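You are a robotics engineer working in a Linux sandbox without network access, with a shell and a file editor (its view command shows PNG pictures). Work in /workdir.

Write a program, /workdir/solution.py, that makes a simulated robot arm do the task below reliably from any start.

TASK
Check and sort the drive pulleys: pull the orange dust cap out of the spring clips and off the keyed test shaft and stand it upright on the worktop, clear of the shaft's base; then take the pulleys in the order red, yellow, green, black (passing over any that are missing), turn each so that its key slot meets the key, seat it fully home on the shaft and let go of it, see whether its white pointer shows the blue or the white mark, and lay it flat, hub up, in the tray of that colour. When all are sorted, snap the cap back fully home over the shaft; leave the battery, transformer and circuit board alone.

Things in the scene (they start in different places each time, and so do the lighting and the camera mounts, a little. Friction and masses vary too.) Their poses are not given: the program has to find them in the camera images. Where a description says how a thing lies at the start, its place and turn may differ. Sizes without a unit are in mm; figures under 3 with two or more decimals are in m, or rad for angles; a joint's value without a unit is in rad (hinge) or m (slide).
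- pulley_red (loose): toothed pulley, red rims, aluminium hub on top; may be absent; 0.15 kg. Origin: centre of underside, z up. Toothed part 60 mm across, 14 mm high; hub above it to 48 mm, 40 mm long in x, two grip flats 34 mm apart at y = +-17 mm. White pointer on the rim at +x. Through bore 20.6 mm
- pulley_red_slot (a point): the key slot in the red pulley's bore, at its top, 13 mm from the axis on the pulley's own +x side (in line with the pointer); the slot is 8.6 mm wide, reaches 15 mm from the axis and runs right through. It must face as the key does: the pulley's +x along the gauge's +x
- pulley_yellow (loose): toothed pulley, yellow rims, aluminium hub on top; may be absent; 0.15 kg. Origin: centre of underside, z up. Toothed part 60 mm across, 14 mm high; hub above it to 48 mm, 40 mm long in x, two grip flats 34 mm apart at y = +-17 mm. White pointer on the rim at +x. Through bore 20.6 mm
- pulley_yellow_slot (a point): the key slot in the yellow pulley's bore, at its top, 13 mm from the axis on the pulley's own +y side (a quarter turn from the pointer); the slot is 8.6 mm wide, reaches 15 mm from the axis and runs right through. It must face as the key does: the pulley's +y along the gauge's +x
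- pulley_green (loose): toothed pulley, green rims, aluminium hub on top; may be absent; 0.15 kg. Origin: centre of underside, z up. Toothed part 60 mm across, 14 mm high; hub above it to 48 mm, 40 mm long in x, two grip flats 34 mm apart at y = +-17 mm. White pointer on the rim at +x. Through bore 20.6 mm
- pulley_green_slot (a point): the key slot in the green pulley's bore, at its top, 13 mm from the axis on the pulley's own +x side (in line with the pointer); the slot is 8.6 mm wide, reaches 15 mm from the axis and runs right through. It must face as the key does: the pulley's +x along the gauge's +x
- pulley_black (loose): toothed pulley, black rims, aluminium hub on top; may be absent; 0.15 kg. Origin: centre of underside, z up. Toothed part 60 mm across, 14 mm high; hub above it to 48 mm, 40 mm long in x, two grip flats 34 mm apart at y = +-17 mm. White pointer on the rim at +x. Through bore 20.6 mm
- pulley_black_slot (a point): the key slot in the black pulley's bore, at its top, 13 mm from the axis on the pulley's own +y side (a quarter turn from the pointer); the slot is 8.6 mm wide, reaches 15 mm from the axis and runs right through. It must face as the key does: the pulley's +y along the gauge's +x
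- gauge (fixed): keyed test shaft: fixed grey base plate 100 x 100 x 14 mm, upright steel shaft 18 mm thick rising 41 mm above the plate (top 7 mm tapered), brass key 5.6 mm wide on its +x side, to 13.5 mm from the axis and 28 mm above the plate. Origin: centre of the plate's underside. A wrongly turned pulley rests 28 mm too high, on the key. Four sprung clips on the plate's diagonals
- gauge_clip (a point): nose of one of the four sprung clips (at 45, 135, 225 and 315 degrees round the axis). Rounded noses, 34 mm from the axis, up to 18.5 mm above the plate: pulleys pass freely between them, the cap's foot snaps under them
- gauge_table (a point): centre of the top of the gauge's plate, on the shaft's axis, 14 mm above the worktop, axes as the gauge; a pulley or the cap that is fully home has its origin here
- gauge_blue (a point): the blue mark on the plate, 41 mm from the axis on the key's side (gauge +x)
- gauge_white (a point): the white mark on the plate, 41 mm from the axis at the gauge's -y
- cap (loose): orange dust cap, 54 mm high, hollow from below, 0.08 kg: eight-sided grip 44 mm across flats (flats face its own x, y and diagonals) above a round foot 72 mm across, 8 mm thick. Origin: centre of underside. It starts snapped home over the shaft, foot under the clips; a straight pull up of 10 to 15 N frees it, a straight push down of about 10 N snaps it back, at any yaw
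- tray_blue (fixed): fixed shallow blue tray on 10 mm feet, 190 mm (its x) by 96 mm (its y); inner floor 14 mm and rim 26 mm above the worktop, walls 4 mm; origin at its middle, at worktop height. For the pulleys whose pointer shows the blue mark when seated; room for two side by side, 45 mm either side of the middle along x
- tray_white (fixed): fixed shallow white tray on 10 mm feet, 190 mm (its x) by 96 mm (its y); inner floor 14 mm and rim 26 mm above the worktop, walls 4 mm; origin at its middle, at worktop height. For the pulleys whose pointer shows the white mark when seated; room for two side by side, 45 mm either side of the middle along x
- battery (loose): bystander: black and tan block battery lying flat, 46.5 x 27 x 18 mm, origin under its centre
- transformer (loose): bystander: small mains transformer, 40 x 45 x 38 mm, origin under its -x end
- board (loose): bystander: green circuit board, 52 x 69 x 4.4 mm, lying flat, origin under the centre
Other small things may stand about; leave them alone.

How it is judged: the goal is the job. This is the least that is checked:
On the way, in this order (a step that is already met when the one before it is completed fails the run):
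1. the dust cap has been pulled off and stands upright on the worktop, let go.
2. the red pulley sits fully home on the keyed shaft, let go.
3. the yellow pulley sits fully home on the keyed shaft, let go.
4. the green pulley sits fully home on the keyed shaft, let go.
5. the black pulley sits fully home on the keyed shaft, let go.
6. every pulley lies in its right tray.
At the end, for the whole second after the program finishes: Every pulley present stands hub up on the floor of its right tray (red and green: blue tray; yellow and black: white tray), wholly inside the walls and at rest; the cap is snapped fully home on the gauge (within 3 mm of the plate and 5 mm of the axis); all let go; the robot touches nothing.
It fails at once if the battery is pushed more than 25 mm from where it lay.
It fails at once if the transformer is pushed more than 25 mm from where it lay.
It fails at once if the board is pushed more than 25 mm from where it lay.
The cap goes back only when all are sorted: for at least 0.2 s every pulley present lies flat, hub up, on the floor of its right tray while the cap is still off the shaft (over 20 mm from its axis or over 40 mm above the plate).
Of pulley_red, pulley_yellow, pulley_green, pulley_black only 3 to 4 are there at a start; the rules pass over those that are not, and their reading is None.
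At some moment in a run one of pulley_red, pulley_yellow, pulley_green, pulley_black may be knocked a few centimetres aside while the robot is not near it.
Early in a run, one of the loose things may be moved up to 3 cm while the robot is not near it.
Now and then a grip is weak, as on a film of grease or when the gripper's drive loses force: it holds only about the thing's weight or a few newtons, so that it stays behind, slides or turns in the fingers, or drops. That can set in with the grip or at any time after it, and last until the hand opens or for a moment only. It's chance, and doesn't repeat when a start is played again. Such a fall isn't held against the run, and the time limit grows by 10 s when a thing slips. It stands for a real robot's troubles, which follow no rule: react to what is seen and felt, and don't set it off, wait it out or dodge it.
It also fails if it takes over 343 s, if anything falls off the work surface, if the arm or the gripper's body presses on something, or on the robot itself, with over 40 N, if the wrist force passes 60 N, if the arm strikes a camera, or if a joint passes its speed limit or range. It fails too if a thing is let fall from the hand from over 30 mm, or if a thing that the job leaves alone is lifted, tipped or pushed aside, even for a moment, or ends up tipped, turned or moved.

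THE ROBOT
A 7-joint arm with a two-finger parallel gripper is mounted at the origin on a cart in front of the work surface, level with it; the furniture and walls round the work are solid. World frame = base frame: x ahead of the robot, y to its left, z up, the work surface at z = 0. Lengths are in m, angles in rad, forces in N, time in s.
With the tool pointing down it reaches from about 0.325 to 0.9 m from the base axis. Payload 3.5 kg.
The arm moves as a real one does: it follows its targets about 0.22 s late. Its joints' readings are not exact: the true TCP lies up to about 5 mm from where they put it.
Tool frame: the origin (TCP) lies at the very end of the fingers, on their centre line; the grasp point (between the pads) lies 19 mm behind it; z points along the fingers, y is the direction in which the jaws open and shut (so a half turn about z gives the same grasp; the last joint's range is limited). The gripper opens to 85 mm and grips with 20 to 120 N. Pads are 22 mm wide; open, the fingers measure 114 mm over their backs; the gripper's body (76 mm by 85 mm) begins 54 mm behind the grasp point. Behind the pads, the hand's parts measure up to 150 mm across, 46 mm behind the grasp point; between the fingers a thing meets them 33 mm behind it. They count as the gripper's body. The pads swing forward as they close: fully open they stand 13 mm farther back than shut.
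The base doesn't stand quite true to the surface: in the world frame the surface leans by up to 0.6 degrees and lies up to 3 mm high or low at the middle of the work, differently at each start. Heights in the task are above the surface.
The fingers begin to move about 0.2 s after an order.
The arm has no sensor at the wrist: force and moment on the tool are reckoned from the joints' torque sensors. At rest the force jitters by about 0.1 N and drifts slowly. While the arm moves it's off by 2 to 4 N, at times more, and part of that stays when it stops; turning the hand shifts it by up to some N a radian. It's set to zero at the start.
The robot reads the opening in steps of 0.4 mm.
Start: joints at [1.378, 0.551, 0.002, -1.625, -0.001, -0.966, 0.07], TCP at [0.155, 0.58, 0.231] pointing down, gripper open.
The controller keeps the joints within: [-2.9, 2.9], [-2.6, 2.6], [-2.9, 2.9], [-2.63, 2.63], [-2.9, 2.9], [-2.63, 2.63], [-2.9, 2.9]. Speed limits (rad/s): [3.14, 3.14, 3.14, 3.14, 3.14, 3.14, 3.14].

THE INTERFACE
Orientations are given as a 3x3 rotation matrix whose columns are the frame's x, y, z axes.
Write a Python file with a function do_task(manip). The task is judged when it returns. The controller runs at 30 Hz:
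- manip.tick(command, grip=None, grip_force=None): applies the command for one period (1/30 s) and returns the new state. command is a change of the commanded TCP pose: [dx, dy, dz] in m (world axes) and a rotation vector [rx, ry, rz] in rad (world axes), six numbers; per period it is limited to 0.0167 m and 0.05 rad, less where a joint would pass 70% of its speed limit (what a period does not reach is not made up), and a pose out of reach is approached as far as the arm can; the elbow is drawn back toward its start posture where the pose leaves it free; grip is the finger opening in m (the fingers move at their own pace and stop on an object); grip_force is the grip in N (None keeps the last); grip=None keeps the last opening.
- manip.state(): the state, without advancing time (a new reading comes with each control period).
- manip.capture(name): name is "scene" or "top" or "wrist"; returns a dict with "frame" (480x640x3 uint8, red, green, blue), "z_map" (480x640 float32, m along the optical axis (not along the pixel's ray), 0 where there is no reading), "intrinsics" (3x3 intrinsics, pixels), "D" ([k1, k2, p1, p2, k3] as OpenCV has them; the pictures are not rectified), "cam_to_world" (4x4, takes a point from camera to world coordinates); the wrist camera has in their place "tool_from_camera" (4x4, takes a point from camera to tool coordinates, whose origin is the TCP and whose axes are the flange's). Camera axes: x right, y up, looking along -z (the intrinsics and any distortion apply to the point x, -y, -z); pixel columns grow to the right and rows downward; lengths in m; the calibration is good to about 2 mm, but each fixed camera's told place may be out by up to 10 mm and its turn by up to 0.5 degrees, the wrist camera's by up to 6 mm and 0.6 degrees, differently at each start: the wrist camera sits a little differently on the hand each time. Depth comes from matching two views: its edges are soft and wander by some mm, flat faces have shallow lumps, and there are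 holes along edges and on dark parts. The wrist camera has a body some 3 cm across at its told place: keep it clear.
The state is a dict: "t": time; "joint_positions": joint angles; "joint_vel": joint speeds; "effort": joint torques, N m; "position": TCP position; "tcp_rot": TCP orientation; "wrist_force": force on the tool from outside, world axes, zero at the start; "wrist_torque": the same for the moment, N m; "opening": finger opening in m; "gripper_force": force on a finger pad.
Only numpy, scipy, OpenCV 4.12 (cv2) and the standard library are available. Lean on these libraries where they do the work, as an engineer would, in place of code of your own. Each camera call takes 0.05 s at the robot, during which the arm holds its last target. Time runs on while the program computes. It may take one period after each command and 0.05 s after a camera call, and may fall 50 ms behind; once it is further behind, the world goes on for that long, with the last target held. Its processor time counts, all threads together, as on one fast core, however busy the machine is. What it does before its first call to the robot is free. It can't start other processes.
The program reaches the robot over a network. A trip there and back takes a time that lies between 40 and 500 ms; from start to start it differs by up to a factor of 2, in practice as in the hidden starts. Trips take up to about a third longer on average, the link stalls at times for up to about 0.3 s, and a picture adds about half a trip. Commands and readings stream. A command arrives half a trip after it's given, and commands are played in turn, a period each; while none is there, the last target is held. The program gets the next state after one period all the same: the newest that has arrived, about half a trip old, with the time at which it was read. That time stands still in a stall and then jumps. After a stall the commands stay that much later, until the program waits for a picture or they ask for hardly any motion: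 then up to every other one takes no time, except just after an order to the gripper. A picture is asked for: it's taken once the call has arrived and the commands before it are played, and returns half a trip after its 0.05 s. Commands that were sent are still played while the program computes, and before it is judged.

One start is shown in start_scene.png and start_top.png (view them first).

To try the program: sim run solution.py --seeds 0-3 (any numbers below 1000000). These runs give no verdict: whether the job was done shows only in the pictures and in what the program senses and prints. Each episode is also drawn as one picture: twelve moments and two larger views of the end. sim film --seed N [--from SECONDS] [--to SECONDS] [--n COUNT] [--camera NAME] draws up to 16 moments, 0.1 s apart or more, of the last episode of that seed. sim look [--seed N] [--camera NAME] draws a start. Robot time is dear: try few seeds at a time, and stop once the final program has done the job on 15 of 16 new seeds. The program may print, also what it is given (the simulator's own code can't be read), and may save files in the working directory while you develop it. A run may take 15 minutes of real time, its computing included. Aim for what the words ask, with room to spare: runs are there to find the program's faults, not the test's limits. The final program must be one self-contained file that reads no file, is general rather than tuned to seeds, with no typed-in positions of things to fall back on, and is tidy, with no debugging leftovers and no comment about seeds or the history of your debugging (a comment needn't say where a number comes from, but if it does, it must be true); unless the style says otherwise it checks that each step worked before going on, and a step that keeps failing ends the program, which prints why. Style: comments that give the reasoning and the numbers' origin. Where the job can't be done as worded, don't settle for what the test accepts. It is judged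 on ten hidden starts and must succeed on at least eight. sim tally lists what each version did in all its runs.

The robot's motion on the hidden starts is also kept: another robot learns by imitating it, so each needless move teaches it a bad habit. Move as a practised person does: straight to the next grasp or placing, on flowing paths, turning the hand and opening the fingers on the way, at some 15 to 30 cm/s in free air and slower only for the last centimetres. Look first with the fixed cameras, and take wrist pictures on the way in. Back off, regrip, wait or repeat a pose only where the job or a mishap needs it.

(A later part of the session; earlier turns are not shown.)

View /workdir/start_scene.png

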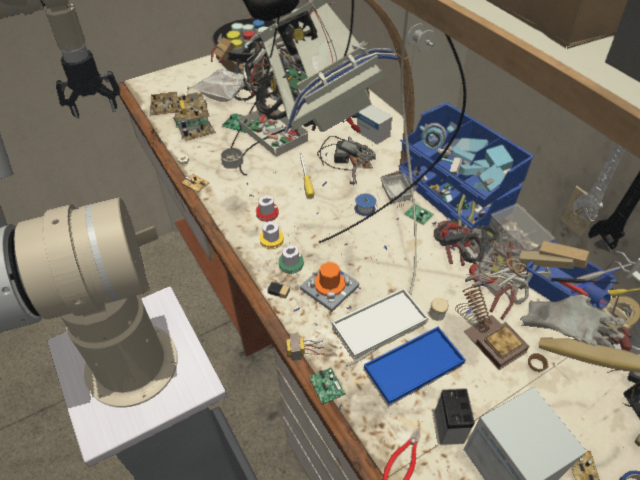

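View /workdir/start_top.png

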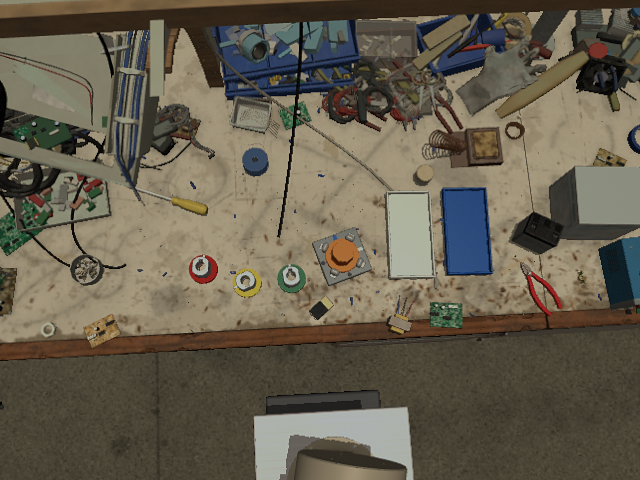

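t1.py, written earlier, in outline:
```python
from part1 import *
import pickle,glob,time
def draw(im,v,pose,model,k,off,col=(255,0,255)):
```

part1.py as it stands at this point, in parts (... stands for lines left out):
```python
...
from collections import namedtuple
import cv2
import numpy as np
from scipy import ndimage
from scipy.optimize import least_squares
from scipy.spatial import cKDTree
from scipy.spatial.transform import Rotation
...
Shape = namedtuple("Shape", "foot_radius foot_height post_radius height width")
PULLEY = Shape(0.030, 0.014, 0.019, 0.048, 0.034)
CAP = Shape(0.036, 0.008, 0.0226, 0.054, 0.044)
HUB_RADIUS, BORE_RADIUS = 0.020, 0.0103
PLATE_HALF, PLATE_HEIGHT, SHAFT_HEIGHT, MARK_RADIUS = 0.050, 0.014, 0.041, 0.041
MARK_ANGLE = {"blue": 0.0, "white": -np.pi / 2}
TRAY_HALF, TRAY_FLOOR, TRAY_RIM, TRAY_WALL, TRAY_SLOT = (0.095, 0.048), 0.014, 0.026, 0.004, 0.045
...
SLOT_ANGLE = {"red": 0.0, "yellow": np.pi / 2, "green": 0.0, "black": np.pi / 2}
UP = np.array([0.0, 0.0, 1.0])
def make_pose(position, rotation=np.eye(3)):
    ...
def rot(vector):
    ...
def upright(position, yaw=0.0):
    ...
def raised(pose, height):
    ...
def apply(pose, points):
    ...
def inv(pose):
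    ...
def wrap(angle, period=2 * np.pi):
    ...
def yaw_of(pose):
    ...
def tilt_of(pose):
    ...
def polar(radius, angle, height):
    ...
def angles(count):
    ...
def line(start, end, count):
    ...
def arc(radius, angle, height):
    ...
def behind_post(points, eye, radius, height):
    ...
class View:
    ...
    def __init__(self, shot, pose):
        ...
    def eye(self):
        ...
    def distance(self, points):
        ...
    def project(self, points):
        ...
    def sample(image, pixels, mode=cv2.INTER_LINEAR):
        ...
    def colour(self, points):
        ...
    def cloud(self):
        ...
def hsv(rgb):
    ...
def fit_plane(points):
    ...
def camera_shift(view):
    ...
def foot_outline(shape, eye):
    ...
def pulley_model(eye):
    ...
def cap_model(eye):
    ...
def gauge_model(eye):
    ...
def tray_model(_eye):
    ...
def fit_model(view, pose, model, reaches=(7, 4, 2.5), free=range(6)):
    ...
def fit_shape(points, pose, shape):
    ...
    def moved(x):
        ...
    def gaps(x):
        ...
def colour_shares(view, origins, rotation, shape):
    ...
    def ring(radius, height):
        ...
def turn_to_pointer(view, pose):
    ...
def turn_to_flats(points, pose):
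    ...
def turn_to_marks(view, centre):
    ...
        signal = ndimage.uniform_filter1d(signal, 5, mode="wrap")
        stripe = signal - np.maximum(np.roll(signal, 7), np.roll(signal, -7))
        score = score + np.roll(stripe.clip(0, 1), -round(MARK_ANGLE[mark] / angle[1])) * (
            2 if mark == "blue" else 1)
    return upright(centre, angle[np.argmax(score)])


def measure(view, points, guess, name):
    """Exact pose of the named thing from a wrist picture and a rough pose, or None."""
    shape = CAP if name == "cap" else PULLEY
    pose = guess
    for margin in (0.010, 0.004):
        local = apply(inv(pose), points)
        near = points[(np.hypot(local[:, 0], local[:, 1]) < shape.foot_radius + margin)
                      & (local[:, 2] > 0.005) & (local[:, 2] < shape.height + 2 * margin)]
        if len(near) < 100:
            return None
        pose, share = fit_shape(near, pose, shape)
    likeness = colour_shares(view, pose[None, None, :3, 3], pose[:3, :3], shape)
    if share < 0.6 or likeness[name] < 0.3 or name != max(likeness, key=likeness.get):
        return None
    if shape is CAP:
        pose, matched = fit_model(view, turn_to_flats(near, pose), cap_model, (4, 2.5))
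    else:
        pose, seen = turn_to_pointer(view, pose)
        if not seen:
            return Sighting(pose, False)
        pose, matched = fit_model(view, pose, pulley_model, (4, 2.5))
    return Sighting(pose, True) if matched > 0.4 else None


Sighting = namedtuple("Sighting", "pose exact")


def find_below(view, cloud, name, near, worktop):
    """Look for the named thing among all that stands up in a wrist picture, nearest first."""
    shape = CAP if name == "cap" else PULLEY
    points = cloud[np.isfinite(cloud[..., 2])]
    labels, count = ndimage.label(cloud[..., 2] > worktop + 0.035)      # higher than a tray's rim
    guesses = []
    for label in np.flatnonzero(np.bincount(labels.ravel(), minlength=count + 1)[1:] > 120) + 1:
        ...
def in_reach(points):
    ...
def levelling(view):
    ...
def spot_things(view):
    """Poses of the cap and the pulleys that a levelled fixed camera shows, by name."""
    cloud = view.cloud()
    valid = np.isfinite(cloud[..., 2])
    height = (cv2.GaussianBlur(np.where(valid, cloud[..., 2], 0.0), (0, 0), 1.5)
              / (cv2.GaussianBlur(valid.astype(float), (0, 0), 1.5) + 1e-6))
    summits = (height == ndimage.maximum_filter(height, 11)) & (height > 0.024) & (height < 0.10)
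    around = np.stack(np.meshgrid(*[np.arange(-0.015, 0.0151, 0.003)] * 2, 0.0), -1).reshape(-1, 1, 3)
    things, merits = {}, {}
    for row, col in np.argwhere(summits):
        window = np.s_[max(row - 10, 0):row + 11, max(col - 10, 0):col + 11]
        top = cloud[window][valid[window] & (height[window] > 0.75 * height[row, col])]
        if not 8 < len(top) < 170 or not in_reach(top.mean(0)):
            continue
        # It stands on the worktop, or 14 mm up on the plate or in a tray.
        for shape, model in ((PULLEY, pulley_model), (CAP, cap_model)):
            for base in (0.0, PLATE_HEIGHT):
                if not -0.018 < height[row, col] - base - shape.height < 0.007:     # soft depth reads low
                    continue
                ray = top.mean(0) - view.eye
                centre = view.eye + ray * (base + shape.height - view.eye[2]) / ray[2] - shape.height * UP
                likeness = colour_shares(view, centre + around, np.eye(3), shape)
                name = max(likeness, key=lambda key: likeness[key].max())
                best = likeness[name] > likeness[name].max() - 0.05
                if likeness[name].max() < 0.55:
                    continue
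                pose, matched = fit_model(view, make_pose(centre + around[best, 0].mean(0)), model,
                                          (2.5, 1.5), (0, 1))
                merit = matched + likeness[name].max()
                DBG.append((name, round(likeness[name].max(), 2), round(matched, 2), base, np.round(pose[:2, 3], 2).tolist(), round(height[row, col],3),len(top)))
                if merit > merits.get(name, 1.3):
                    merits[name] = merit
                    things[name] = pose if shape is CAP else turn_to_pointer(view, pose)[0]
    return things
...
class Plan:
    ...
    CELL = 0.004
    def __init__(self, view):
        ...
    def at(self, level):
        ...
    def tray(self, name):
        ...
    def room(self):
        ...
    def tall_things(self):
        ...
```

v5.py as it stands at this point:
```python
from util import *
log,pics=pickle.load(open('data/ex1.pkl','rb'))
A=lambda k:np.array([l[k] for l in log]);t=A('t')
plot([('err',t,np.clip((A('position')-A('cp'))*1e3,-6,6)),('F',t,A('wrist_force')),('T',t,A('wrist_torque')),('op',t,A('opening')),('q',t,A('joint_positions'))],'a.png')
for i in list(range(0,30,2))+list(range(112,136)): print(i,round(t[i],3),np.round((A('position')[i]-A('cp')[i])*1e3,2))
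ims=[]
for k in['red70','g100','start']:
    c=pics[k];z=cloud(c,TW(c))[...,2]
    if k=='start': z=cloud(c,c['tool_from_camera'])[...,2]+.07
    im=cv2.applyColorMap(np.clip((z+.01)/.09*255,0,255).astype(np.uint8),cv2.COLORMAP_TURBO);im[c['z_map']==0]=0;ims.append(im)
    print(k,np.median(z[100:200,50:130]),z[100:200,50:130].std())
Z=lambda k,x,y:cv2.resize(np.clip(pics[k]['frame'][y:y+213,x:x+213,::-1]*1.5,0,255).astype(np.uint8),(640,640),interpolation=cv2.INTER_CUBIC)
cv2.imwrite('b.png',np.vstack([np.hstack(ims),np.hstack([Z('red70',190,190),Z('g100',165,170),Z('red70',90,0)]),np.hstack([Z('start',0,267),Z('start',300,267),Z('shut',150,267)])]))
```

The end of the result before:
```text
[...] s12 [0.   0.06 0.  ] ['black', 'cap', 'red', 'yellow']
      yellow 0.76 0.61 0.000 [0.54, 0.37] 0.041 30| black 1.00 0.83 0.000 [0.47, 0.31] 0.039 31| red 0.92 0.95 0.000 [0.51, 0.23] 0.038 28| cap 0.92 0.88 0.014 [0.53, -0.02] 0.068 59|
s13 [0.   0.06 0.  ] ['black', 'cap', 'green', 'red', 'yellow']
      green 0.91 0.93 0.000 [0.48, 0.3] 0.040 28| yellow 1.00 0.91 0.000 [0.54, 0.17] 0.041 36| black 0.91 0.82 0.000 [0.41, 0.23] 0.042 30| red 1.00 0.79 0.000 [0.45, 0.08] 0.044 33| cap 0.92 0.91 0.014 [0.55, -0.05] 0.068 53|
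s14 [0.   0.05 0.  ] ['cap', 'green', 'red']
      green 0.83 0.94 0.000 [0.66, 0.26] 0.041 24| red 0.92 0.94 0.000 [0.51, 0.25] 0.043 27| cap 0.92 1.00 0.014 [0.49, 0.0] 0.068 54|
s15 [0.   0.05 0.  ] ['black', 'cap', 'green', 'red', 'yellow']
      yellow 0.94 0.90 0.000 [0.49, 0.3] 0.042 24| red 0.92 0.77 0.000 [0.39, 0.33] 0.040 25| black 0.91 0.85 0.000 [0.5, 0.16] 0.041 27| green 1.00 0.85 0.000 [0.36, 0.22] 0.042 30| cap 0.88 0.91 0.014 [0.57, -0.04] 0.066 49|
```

```bash
cd /workdir; df -h . | tail -1; python3 - <<'E'
s=open('part1.py').read()
import re
s=re.sub(r" +DBG.append.*\n","",s).replace("DBG=[]\n","")
s=s.replace("likeness[name].max() < 0.55","likeness[name].max() < 0.8").replace("merits.get(name, 1.3)","merits.get(name, 1.45)")
s=s.replace('''Sighting = namedtuple("Sighting", "pose exact")


''','').replace('''def measure(view''','''# A sighting is not exact if a pulley's pointer is hidden, so that its turn is a guess.
Sighting = namedtuple("Sighting", "pose exact")


def measure(view''')
open('part1.py','w').write(s)
E
cat > part2.py <<'E'


# ---------------------------------------------------------------- the arm
class Mishap(Exception):
    """A step did not work; it can be tried again."""


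class Slip(Mishap):
    """The thing is no longer between the fingers."""


class GiveUp(Exception):
    """A step keeps failing, or the job cannot be begun."""


PERIOD = 1 / 30
CRUISE, RISE, APPROACH, CREEP = 0.27, 0.20, 0.12, 0.03     # m/s
TURN_RATE = 1.35                                           # rad/s; the controller allows 1.5
DOWN = make_pose((0, 0, 0), np.diag([1.0, -1.0, -1.0]))    # from an upright frame to the tool's

# Balls (x, y, z, radius) in tool coordinates that cover fingers, knuckles, body, wrist and camera.
HAND = np.array([(0, 0, -0.02, 0.04), (0, 0.045, -0.075, 0.028), (0, -0.045, -0.075, 0.028)]
                + [(0, 0, -z, 0.043) for z in (0.10, 0.14, 0.18)]
                + [(0, 0, -z, 0.036) for z in (0.22, 0.26, 0.30, 0.34)] + [(0.082, 0.024, -0.143, 0.024)])


def hand_pose(q):
    """Tool pose of q = (x, y, z, yaw, lean about x, lean about y); the yaw is not wrapped."""
    return upright(q[:3], q[3]) @ make_pose((0, 0, 0), rot([q[4], q[5], 0])) @ DOWN


def hand_q(pose, near_yaw):
    frame = pose @ DOWN
    yaw = near_yaw + wrap(yaw_of(frame) - near_yaw)
    lean = Rotation.from_matrix(rot(-yaw * UP) @ frame[:3, :3]).as_rotvec()
    return np.r_[pose[:3, 3], yaw, lean[:2]]


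def at_height(q, z):
    return np.r_[q[:2], z, q[3:]]


class Arm:
    """Streams smooth moves, and watches the grip and the force while it does."""

    def __init__(self, manip):
        self.manip = manip
        self.state = manip.state()
        self.q = hand_q(self.pose, np.arctan2(self.state["position"][1], self.state["position"][0]))
        self.velocity = np.zeros(6)
        self.order = {}             # for the gripper; goes out with the next command
        self.held_width = None
        self.last_held_at = None
        self.camera_shift = np.zeros(3)

    @property
    def pose(self):
        return make_pose(self.state["position"], self.state["tcp_rot"])

    def reachable(self, pose):
        """q of a pose, wound so that the last joint (+-2.9, helped by the elbow) gets there."""
        bearing = np.arctan2(pose[1, 3], pose[0, 3])
        q = hand_q(pose, self.q[3])
        return q if -3.2 < q[3] - bearing < 3.1 else hand_q(pose, bearing - 0.05)

    def step(self, q):
        turn = Rotation.from_matrix(hand_pose(q)[:3, :3] @ hand_pose(self.q)[:3, :3].T).as_rotvec()
        self.state = self.manip.tick(np.r_[q[:3] - self.q[:3], turn], **self.order)
        self.order, self.velocity, self.q = {}, q - self.q, q

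    def wait(self, seconds):
        for _ in range(round(seconds / PERIOD)):
            self.step(self.q)

    def follow(self, path, max_push=None):
        """Go through (q, speed) waypoints without stopping; a 0.4 s window rounds the corners.

        With max_push, returns False as soon as the hand meets that many newtons more than
        at the start, having given way at once: its target is then well ahead of it.
        """
        times, knots = [0.0], [self.q]
        for q, speed in path:
            change = q - knots[-1]
            times.append(times[-1] + max(np.linalg.norm(change[:3]) / speed,
                                         np.linalg.norm(change[3:]) / TURN_RATE, 1e-6))
            knots.append(q)
        window = np.hanning(14)[1:-1]
        clock = np.arange(1 - len(window), np.ceil(times[-1] / PERIOD) + len(window)) * PERIOD
        samples = np.stack([np.convolve(np.interp(clock, times, column), window / window.sum(), "valid")
                            for column in np.transpose(knots)], -1)
        resting = self.state["wrist_force"][2]
        for q in samples[1:]:
            self.step(q)
            if max_push and self.state["wrist_force"][2] - resting > max_push:
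                self.give_way()
                return False
            self.watch_grip()
        return True

    def give_way(self):
        back = hand_q(self.pose, self.q[3])[2] + 0.001
        while self.q[2] < back:
            self.step(at_height(self.q, min(back, self.q[2] + 0.008)))

    def watch_grip(self):
        if self.held_width is None:
            return
        if self.state["opening"] > self.held_width - 0.001:
            self.last_held_at = self.state["position"]
        elif self.state["opening"] < self.held_width - 0.008:
            velocity = self.velocity
            for share in np.linspace(1, 0, 7)[1:]:
                self.step(self.q + share * velocity)
            self.held_width = None
            raise Slip("it slipped out of the fingers")

    def grip(self, width, force):
        """Close on a thing of this width."""
        self.order = {"grip": 0.0, "grip_force": force}
        openings = []
        for _ in range(75):
            self.step(self.q)
            if not openings or self.state["t"] > openings[-1][0]:
                openings.append((self.state["t"], self.state["opening"]))
            opening = openings[-1][1]
            if opening < width + 0.008 and len(openings) > 3 and openings[-4][1] - opening < 0.0005:
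                break
        if not width - 0.003 < opening < width + 0.008:
            raise Mishap(f"the fingers closed to {opening * 1e3:.0f} mm, not {width * 1e3:.0f}")
        self.held_width, self.last_held_at = opening, self.state["position"]

    def open(self, opening):
        self.order, self.held_width = {"grip": opening}, None

    def wait_open(self, opening):
        for _ in range(60):
            if self.state["opening"] > opening - 0.008:
                return
            self.step(self.q)
        raise GiveUp("the fingers do not open")

    def look(self, settle=0.23):
        """A wrist picture, taken once the arm, which is 0.22 s late, has come to rest."""
        for _ in range(4):
            self.wait(settle)
            shot = self.manip.capture("wrist")
            self.state = self.manip.state()
            if np.abs(self.state["joint_vel"]).max() < 0.02:
                break
            settle = 0.15
        # At rest the arm is where it was sent; this takes up what a limit may have cut off.
        self.q = hand_q(self.pose, self.q[3])
        return View(shot, self.pose @ make_pose(self.camera_shift) @ shot["tool_from_camera"])


# ---------------------------------------------------------------- the job
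# TCP above the worktop between places: a held thing's underside is then at 75 to 80 mm,
# and the tallest things in its way are the shaft (55 mm) and the parked cap (54 mm).
TRAVEL = 0.105
# TCP above the underside, opening (11 mm of room a side) and grip force.  A pulley is held
# lightly, so that a jam slides it in the fingers; the cap has to take a 15 N pull.
Hold = namedtuple("Hold", "shape tip opening force")
PULLEY_HOLD, CAP_HOLD = Hold(PULLEY, 0.025, 0.056, 25.0), Hold(CAP, 0.030, 0.066, 50.0)
CLEARANCE = 0.025           # wanted between the hand and tall clutter
TRIES = 6


def hold_of(name):
    return CAP_HOLD if name == "cap" else PULLEY_HOLD


class Job:
    def __init__(self, manip):
        self.manip, self.arm = manip, Arm(manip)
        self.where = {}         # last known pose of the cap and of each pulley
        self.marks = {}         # the mark that each checked pulley's pointer showed
        self.sorted = []
        self.in_hand = None     # pose of the held thing in tool coordinates
        self.cameras = {}       # corrected poses of the fixed cameras

    def say(self, text):
        print(f"{self.arm.state['t']:6.1f} s  {text}")

    def run(self):
        self.survey()
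        self.attempt("cap", "taking off", self.park_cap)
        for name in SLOT_ANGLE:
            if name in self.where:
                self.attempt(name, "checking", self.check_pulley)
                self.attempt(name, "sorting", self.sort_pulley)
        self.attempt("cap", "putting back", self.replace_cap)
        self.arm.follow([(at_height(self.arm.q, self.worktop + TRAVEL), RISE)])
        self.arm.wait(0.3)
        self.say("done")

    def attempt(self, name, doing, step):
        for _ in range(TRIES):
            try:
                return step(name)
            except Mishap as mishap:
                reason = f"{doing} {name}: {mishap}"
                self.say(reason)
                if isinstance(mishap, Slip):
                    self.after_slip(name)
        raise GiveUp(f"{TRIES} tries failed; the last was {reason}")

    # ------------------------------------------------------------ knowing the scene
    def survey(self):
        shot = self.manip.capture("wrist")
        self.arm.camera_shift = camera_shift(View(shot, shot["tool_from_camera"]))
        self.caps = {}          # where each fixed camera has the cap, and so the gauge
        for camera in ("scene", "top"):     # the top camera comes last, since it sees better
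            shot = self.manip.capture(camera)
            view = View(shot, shot["cam_to_world"])
            self.cameras[camera] = view.pose = levelling(view) @ view.pose
            things = spot_things(view)
            self.where.update(things)
            if "cap" in things:
                self.caps[camera] = things["cap"][:3, 3]
        self.plan = Plan(view)
        self.trays = {mark: self.plan.tray(mark) for mark in MARK_ANGLE}
        if "top" not in self.caps or len(self.where) < 4 or any(t is None for t in self.trays.values()):
            raise GiveUp(f"the cap, a tray or a pulley is not to be seen; found {sorted(self.where)}")
        self.gauge = self.where["cap"] = turn_to_marks(view, self.caps["top"])
        self.tall, self.map_shift = self.plan.tall_things(), np.zeros(3)
        self.say("found " + ", ".join(name for name in SLOT_ANGLE if name in self.where))

    @property
    def worktop(self):
        return self.gauge[2, 3] - PLATE_HEIGHT

    def anchor(self, view, cap):
        """Tie the fixed cameras, which may be 2 cm out, to the gauge as the hand finds it."""
        gauge = self.measure_gauge(view, turn_to_marks(view, cap[:3, 3]))
        for camera, seen in self.caps.items():
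            self.cameras[camera] = make_pose(gauge[:3, 3] - seen) @ self.cameras[camera]
        self.map_shift, self.caps = gauge[:3, 3] - self.caps["top"], {}
        for poses in (self.where, self.trays):
            poses.update({name: make_pose(self.map_shift) @ pose for name, pose in poses.items()})

    def measure_gauge(self, view, guess):
        pose, matched = fit_model(view, guess, gauge_model, (10, 6, 3.5, 2.5))
        if matched < 0.4:
            raise Mishap("the gauge could not be made out")
        self.gauge = pose
        return pose

    def fixed_view(self, camera):
        """A fixed camera's picture, with the worktop at z = 0."""
        return View(self.manip.capture(camera), raised(self.cameras[camera], -self.map_shift[2]))

    def glance(self, camera, names):
        """Bring the places of these things up to date; returns those that showed."""
        things = spot_things(self.fixed_view(camera))
        seen = [name for name in names if name in things]
        for name in seen:
            pose = raised(things[name], self.map_shift[2])
            if name not in self.where or np.linalg.norm((pose - self.where[name])[:2, 3]) > 0.008:
                self.where[name] = pose
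        return seen

    def points_below(self, view):
        """The wrist picture's depth points without the hand and what it holds."""
        cloud = view.cloud()
        cloud[apply(inv(self.arm.pose), cloud)[..., 2] < 0.005] = np.nan
        return cloud

    def on_shaft(self, pose):
        return np.linalg.norm(apply(inv(self.gauge), pose[:3, 3])[:2]) < 0.008

    def is_home(self, pose):
        return self.on_shaft(pose) and apply(inv(self.gauge), pose[:3, 3])[2] < 0.0013

    def in_tray(self, name, slack=0.004):
        """Lying flat on the floor of its tray; the slack is for the error in the tray's place."""
        local = inv(self.trays[self.marks[name]]) @ self.where[name]
        room = np.array(TRAY_HALF) - TRAY_WALL - PULLEY.foot_radius + slack
        return (np.all(np.abs(local[:2, 3]) < room) and abs(local[2, 3] - TRAY_FLOOR) < 0.008
                and tilt_of(local) < 0.07)

    # ------------------------------------------------------------ getting about
    def clearance(self, waypoints):
        """Least distance of hand and wrist from the tall clutter along straight legs."""
        q = np.vstack([np.linspace(a, b, 9) for a, b in zip(waypoints, waypoints[1:])])
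        frames = (Rotation.from_rotvec(q[:, 3:4] * UP)
                  * Rotation.from_rotvec(np.c_[q[:, 4:], 0 * q[:, 0]])).as_matrix() @ DOWN[:3, :3]
        balls = q[:, None, :3] + np.einsum("nij,bj->nbi", frames, HAND[:, :3])
        # The wrist's housing, 0.34 m up, sticks out 0.13 m to the left of the forearm.
        left = polar(1.0, np.arctan2(q[:, 1], q[:, 0]) + np.pi / 2, 0.0)
        housing = balls[:, -2:-1] + np.array([[0.05], [0.095]]) * left[:, None]
        distance = self.tall.query(np.hstack([balls, housing]) - self.map_shift, distance_upper_bound=0.1)[0]
        return min((distance - np.r_[HAND[:, 3], 0.04, 0.04]).min(), CLEARANCE)

    def route(self, goal, rise=RISE):
        """Waypoints to a tool pose: straight up to travel height, then across.

        Near tall clutter the hand turns in the half of the way that is farther from it.
        """
        start, end = self.arm.q, self.arm.reachable(goal)
        if np.linalg.norm((end - start)[:2]) < 0.05 and start[2] > end[2]:
            return [(end, CRUISE)]
        top = at_height(start, max(start[2], self.worktop + TRAVEL))
        middle = (top + end) / 2
        options = [[]] + [[np.r_[middle[:2] * inward, middle[2], turned[3:]]]
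                          for inward in (1.0, 0.85) for turned in (end, top)]
        enough = min(self.clearance([top, top]), self.clearance([end, end])) - 0.004
        via = max(options, key=lambda option: min(self.clearance([top, *option, end]), enough))
        return [(top, rise)] + [(q, CRUISE) for q in (*via, end)]

    def grasp(self, name, pose):
        """Tool pose for gripping a thing by its flats.

        The camera goes on a pulley's pointer side, to see the pointer.  Near tall clutter the
        hand leans about the jaws' axis, which keeps the pads flat on the flats.
        """
        hold = hold_of(name)
        if tilt_of(pose) < 0.07:
            pose = upright(pose[:3, 3], yaw_of(pose))
        if name == "cap":       # of its eight flats, those that leave the hand facing as the key does
            turn = yaw_of(self.gauge) - yaw_of(pose)
            pose = pose @ upright((0, 0, 0), turn - wrap(turn, np.pi / 4))
        pivot = (hold.shape.height + hold.tip) / 2
        options = [pose @ make_pose(pivot * UP, rot([0, lean, 0])) @ make_pose((hold.tip - pivot) * UP) @ DOWN
                   for lean in np.radians([0, -8, 8, -16, 16, -24, 24])]

        def merit(grasp):
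            q = hand_q(grasp, 0.0)
            return self.clearance([at_height(q, self.worktop + TRAVEL), q])
        return max(options, key=merit)

    # ------------------------------------------------------------ picking up
    def approach(self, name):
        """Bring the open hand over a thing and find its exact pose."""
        hold, height = hold_of(name), TRAVEL
        self.arm.open(hold.opening)
        for _ in range(4):
            guess = self.where[name]
            hover = self.grasp(name, upright(guess[:3, 3], yaw_of(guess)))
            hover[2, 3] = max(self.worktop + height, guess[2, 3] + hold.shape.height + 0.025)
            self.arm.follow(self.route(hover))
            view = self.arm.look()
            sighting = find_below(view, self.points_below(view), name, guess[:3, 3], self.worktop)
            if sighting is None:
                if not (self.glance("top", [name]) or self.glance("scene", [name])) or self.where[name] is guess:
                    height += 0.06      # for a wider view
                continue
            if self.caps:
                self.anchor(view, sighting.pose)
            self.where[name] = sighting.pose
            if sighting.exact:
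                return
        raise Mishap("it could not be found")

    def take(self, name):
        """Go down on a thing whose pose is known, and grip it."""
        hold, pose = hold_of(name), self.where[name]
        grasp = self.grasp(name, pose)
        way_in = pose[:3, 2] if tilt_of(pose) > 0.07 else UP
        path = self.route(make_pose(way_in * (hold.shape.height - hold.tip + 0.020)) @ grasp)
        end = hand_q(grasp, path[-1][0][3])
        path = [(q, min(speed, RISE)) for q, speed in path]
        if not self.arm.follow(path + [(end + np.r_[0.012 * way_in, 0, 0, 0], APPROACH), (end, 0.06)], 10.0):
            raise Mishap("the fingers met something on the way down")
        self.close_on(name)

    def close_on(self, name):
        hold = hold_of(name)
        self.arm.grip(hold.shape.width, hold.force)
        self.in_hand = inv(self.arm.pose) @ self.where[name]
        self.in_hand[1, 3] = 0.0        # the jaws centre it

    def fetch(self, name):
        if self.arm.held_width is None:
            self.approach(name)
            self.take(name)

    def after_slip(self, name):
        """It has stayed behind or fallen, near where the fingers last felt it."""
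        self.arm.held_width = None
        if np.linalg.norm((self.arm.last_held_at - self.where[name][:3, 3])[:2]) > 0.02:
            self.where[name] = upright((*self.arm.last_held_at[:2], self.worktop),
                                       yaw_of(self.arm.pose @ self.in_hand))
            self.glance("scene", [name]) or self.glance("top", [name])

    # ------------------------------------------------------------ putting down
    def carry(self, name, target):
        """Carry the held thing over a target; returns the picture that shows how it is held."""
        lifting_off_shaft = self.on_shaft(self.arm.pose @ self.in_hand)
        hover = raised(target, self.worktop + TRAVEL - hold_of(name).tip - target[2, 3]) @ inv(self.in_hand)
        self.arm.follow(self.route(hover, APPROACH if lifting_off_shaft else RISE))
        view = self.arm.look()
        self.arm.watch_grip()
        local = apply(inv(self.arm.pose), view.cloud())
        hold = hold_of(name)
        # The fingers lie beside the flats and behind the TCP.
        held = local[(np.abs(local[..., 1]) < hold.shape.width / 2 - 0.001) & (local[..., 2] > -0.05)
                     | (local[..., 2] > 0.002)]
        points = apply(self.arm.pose, held)
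        for slid in (0.0, 0.008, 0.016):
            sighting = measure(view, points, raised(self.arm.pose @ self.in_hand, -slid), name)
            if sighting and sighting.exact:
                self.in_hand = inv(self.arm.pose) @ sighting.pose
                return view
        raise Mishap("it does not show between the fingers")

    def lower(self, target, legs, max_push):
        """Lower the held thing along the target's axis; legs are (height left, speed to there)."""
        path = [(hand_q(target @ make_pose(height * UP) @ inv(self.in_hand), self.arm.q[3]), speed)
                for height, speed in legs]
        if not self.arm.follow(path, max_push):
            short = self.arm.state["position"][2] - path[-1][0][2]
            if short > 0.003:
                raise Mishap(f"it met something {short * 1e3:.0f} mm too high")

    def let_go(self, name, camera=None, others=()):
        """Open and see how the thing lies; while the fingers open, glance at some others."""
        hold, expected = hold_of(name), hand_pose(self.arm.q) @ self.in_hand
        self.arm.open(hold.opening)
        self.arm.step(self.arm.q)
        self.where[name] = expected
        if others:
            self.glance(camera, others)
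        self.arm.wait_open(hold.opening)
        view = self.arm.look(settle=0.0)
        local = apply(inv(self.arm.pose), view.cloud())
        clear = local[(np.abs(local[..., 1]) < hold.opening / 2 - 0.003) & (local[..., 2] > -0.05)
                      | (local[..., 2] > 0.002)]
        sighting = measure(view, apply(self.arm.pose, clear), expected, name)
        if not (sighting and sighting.exact):
            raise Mishap("it is not where it was let go")
        self.where[name] = sighting.pose
        return view

    def set_down(self, name, spot):
        """Carry the held thing to a spot, at the turn it has, and lower it onto what is there."""
        view = self.carry(name, upright(spot, yaw_of(self.arm.pose @ self.in_hand)))
        shape, points = hold_of(name).shape, view.cloud().reshape(-1, 3)
        below = points[points[:, 2] < (self.arm.pose @ self.in_hand)[2, 3] - 0.012] - spot
        radius = np.hypot(below[:, 0], below[:, 1])
        ground = below[(radius < shape.foot_radius + 0.03) & (np.abs(below[:, 2]) < 0.008)]
        if len(ground) < 50:
            raise Mishap("the place for it does not show")
        level = np.median(ground[:, 2])
        if np.sum((radius < shape.foot_radius + 0.002) & (below[:, 2] > level + 0.005)) > 25:
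            raise Mishap("something is in its place")
        self.lower(upright(spot + level * UP, yaw_of(self.arm.pose @ self.in_hand)),
                   [(0.030, RISE), (0.008, APPROACH), (0.0003, CREEP)], 8.0)

    # ------------------------------------------------------------ the steps
    def waiting(self):
        return [name for name in SLOT_ANGLE if name not in self.marks]

    def parking_spot(self):
        """Bare worktop near the gauge, on the way to the first pulley and clear of them all."""
        cells = self.plan.points + self.map_shift
        to_thing, to_speck = self.plan.room()

        def to(pose):
            return np.linalg.norm((cells - pose[:3, 3])[..., :2], axis=-1)
        pulleys = [to(self.where[name]) for name in SLOT_ANGLE if name in self.where]
        # A bystander or a pulley may yet be knocked 3 cm, and the fingers need room too.
        cost = (2 * to(self.gauge) + pulleys[0]
                + 20 * np.maximum(CAP.foot_radius + 0.030 - to_thing, 0)
                + 200 * np.maximum(CAP.foot_radius + 0.010 - to_thing, 0)
                + 10 * np.maximum(CAP.foot_radius + 0.002 - to_speck, 0)
                + 20 * np.maximum(0.125 - np.min(pulleys, axis=0), 0))
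        cost[(to(self.gauge) < 0.125) | ~in_reach(cells) | (np.hypot(cells[..., 0], cells[..., 1]) < 0.35)] = np.inf
        return cells.reshape(-1, 3)[np.argmin(cost)]

    def park_cap(self, name):
        self.fetch(name)
        try:
            self.set_down(name, self.parking_spot())
        except Mishap:
            self.plan = Plan(View(self.manip.capture("top"), self.plan.view.pose))
            raise
        self.let_go(name, "top", self.waiting())
        if tilt_of(self.where[name]) > 0.07 or abs(self.where[name][2, 3] - self.worktop) > 0.008:
            raise Mishap("it does not stand flat on the worktop")
        self.say("cap off and standing on the worktop")

    def check_pulley(self, name):
        self.fetch(name)
        keyed = upright((0, 0, 0), -SLOT_ANGLE[name])       # slot on the gauge's +x
        view = self.carry(name, upright(self.gauge[:3, 3], yaw_of(self.gauge)) @ keyed)
        self.lower(self.measure_gauge(view, self.gauge) @ keyed,
                   [(SHAFT_HEIGHT + 0.007, 0.08), (0.0, CREEP)], 8.0)
        view = self.let_go(name, "scene", self.sorted)
        seated = inv(self.measure_gauge(view, self.gauge)) @ self.where[name]
        if not self.is_home(self.where[name]):
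            raise Mishap(f"it rests {seated[2, 3] * 1e3:.1f} mm above the plate")
        mark = min(MARK_ANGLE, key=lambda key: abs(wrap(MARK_ANGLE[key] - yaw_of(seated))))
        if abs(wrap(MARK_ANGLE[mark] - yaw_of(seated))) > 0.25:
            raise Mishap("its pointer shows neither mark")
        self.marks[name] = mark
        self.say(f"{name} is fully home and shows the {mark} mark")

    def tray_spot(self, name):
        """One of the tray's two places; if it holds a pulley, the middle of the longer gap."""
        tray = self.trays[self.marks[name]]
        others = [apply(inv(tray), self.where[other][:3, 3])[0] for other in self.sorted
                  if other != name and self.marks[other] == self.marks[name]]
        if others:
            side = -np.sign(others[0])
            x = (others[0] + side * PULLEY.foot_radius + side * (TRAY_HALF[0] - TRAY_WALL)) / 2
        else:       # the place that the camera will have in sight when the second one comes
            x = TRAY_SLOT * np.sign(tray[:3, 0] @ self.gauge[:3, 0])
        return apply(tray, np.array([x, 0.0, TRAY_FLOOR]))

    def sort_pulley(self, name):
        grasp = inv(self.arm.pose) @ self.grasp(name, self.where[name])
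        if self.arm.held_width is None and self.arm.state["opening"] > 0.05 and np.linalg.norm(grasp[:3, 3]) < 0.006:
            self.close_on(name)         # the open fingers are still round it
        self.fetch(name)
        self.set_down(name, self.tray_spot(name))
        self.let_go(name, "top", self.waiting())
        if not self.in_tray(name):
            raise Mishap("it does not lie flat inside the tray")
        if name not in self.sorted:
            self.sorted.append(name)
        self.say(f"{name} lies in the {self.marks[name]} tray")

    def replace_cap(self, name):
        if self.arm.held_width is None:
            self.approach(name)
            self.glance("scene", self.sorted)
            strays = [other for other in self.sorted if not self.in_tray(other, slack=0.012)]
            for other in strays:
                self.attempt(other, "sorting", self.sort_pulley)
            if strays:
                self.approach(name)
            if self.is_home(self.where[name]):
                return
            self.take(name)

        def over(gauge):
            return gauge @ upright((0, 0, 0), yaw_of(inv(gauge) @ self.arm.pose @ self.in_hand))
        view = self.carry(name, over(self.gauge))
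        # The clips take 10 N, from some 18 mm above the plate.
        self.lower(over(self.measure_gauge(view, self.gauge)),
                   [(SHAFT_HEIGHT + 0.007, 0.08), (0.020, 0.05), (0.0, CREEP)], 28.0)
        self.measure_gauge(self.let_go(name), self.gauge)
        if not self.is_home(self.where[name]):
            raise Mishap("it has not snapped home")
        self.say("cap snapped home")


def do_task(manip):
    try:
        Job(manip).run()
    except GiveUp as reason:
        print("Stopped:", reason)
E
cat > rec.py <<'E'


# ---- development recorder
import pickle, traceback, time
_do=do_task
EV=[];LOG=[];PICS=[];CTX={}
class Rec:
    def __init__(s,m): s.m=m;s.cmd=np.zeros(3)
    def state(s): return s.m.state()
    def tick(s,c,**k):
        r=s.m.tick(c,**k);LOG.append(dict(r,q=CTX['job'].arm.q[:3]+c[:3],k=k));return r
    def capture(s,n):
        c=s.m.capture(n);PICS.append(dict(c,name=n,state=s.m.state()));return c
_fm=fit_model
def fit_model(view,pose,model,*a):
    r=_fm(view,pose,model,*a)
    if len(a)<2: EV.append(dict(pic=len(PICS)-1,model=model.__name__,cam=view.pose,init=pose,pose=r[0],matched=r[1]))
    return r
_init=Job.__init__
def _i(s,m): CTX['job']=s;_init(s,m)
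Job.__init__=_i
def do_task(manip):
    try: _do(Rec(manip))
    except Exception: traceback.print_exc(file=__import__('sys').stdout)
    j=CTX['job'];k=int(abs([p for p in PICS if p['name']=='top'][0]['cam_to_world'][0,3])*1e7)
    print('id',k,'shift',np.round(j.arm.camera_shift*1e3,1),'map',np.round(j.map_shift*1e3,1))
    pickle.dump(dict(log=LOG,pics=PICS,ev=EV,shift=j.arm.camera_shift,trays=j.trays,where=j.where),open(f'data/r_{k}.pkl','wb'))
E
cat > t2.py <<'E'
from part1 import *
from t1 import draw
import pickle,time
log,pics=pickle.load(open('data/ex1.pkl','rb'))
sh=camera_shift(View(pics['start'],pics['start']['tool_from_camera']));ims=[]
for k,n in[('red100','red'),('red70','red'),('red70','green'),('g100','cap'),('g100b','cap'),('g100d','cap')]:
    c=pics[k];H=make_pose(c['state']['position'],c['state']['tcp_rot']);v=View(c,H@make_pose(sh)@c['tool_from_camera']);t0=time.time()
    cl=v.cloud();cl[apply(inv(H),cl)[...,2]<.005]=np.nan
    s=find_below(v,cl,n,H[:3,3],0.);print(k,n,np.round(s.pose[:3,3]*1e3,2),np.degrees([yaw_of(s.pose),tilt_of(s.pose)]).round(2),s.exact,round(time.time()-t0,3))
    off=(v.project(s.pose[:3,3])-[106,100]).astype(int).clip(0);im=cv2.resize(c['frame'][off[1]:off[1]+213,off[0]:off[0]+213,::-1],(639,639),interpolation=cv2.INTER_CUBIC)
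    draw(im,v,s.pose,cap_model if n=='cap' else pulley_model,3,off,(0,255,0))
    if n=='cap':
        g,m=fit_model(v,turn_to_marks(v,s.pose[:3,3]),gauge_model,(10,6,3.5,2.5));print('   ',np.round(g[:3,3]*1e3,2),np.degrees([yaw_of(g),tilt_of(g)]).round(2),m);draw(im,v,g,gauge_model,3,off,(0,255,255))
    ims.append(im)
cv2.imwrite('a.png',np.vstack([np.hstack(ims[:3]),np.hstack(ims[3:])]))
E
OMP_NUM_THREADS=1 python3 t2.py
```

View /workdir/a.png

```text
/dev/vda        252G  2.4G   79G   3% /
red100 red [353.78 279.64   5.07] [-84.05   0.81] True 0.043
red70 red [353.82 279.51   5.29] [-84.09   1.43] True 0.025
red70 green [393.12 183.11   4.44] [104.07   1.13] True 0.037
g100 cap [506.25 -38.01  17.34] [38.79  1.77] True 0.029
    [506.19 -38.09  17.25] [-22.11   0.94] 0.9041095890410958
g100b cap [507.19 -38.66  17.42] [38.8   1.56] True 0.023
    [507.23 -38.41  17.2 ] [-22.09   0.58] 0.8843537414965986
g100d cap [506.62 -39.21  17.3 ] [38.7   0.69] True 0.027
    [506.84 -39.06  17.14] [-22.22   0.1 ] 0.8974358974358975
```

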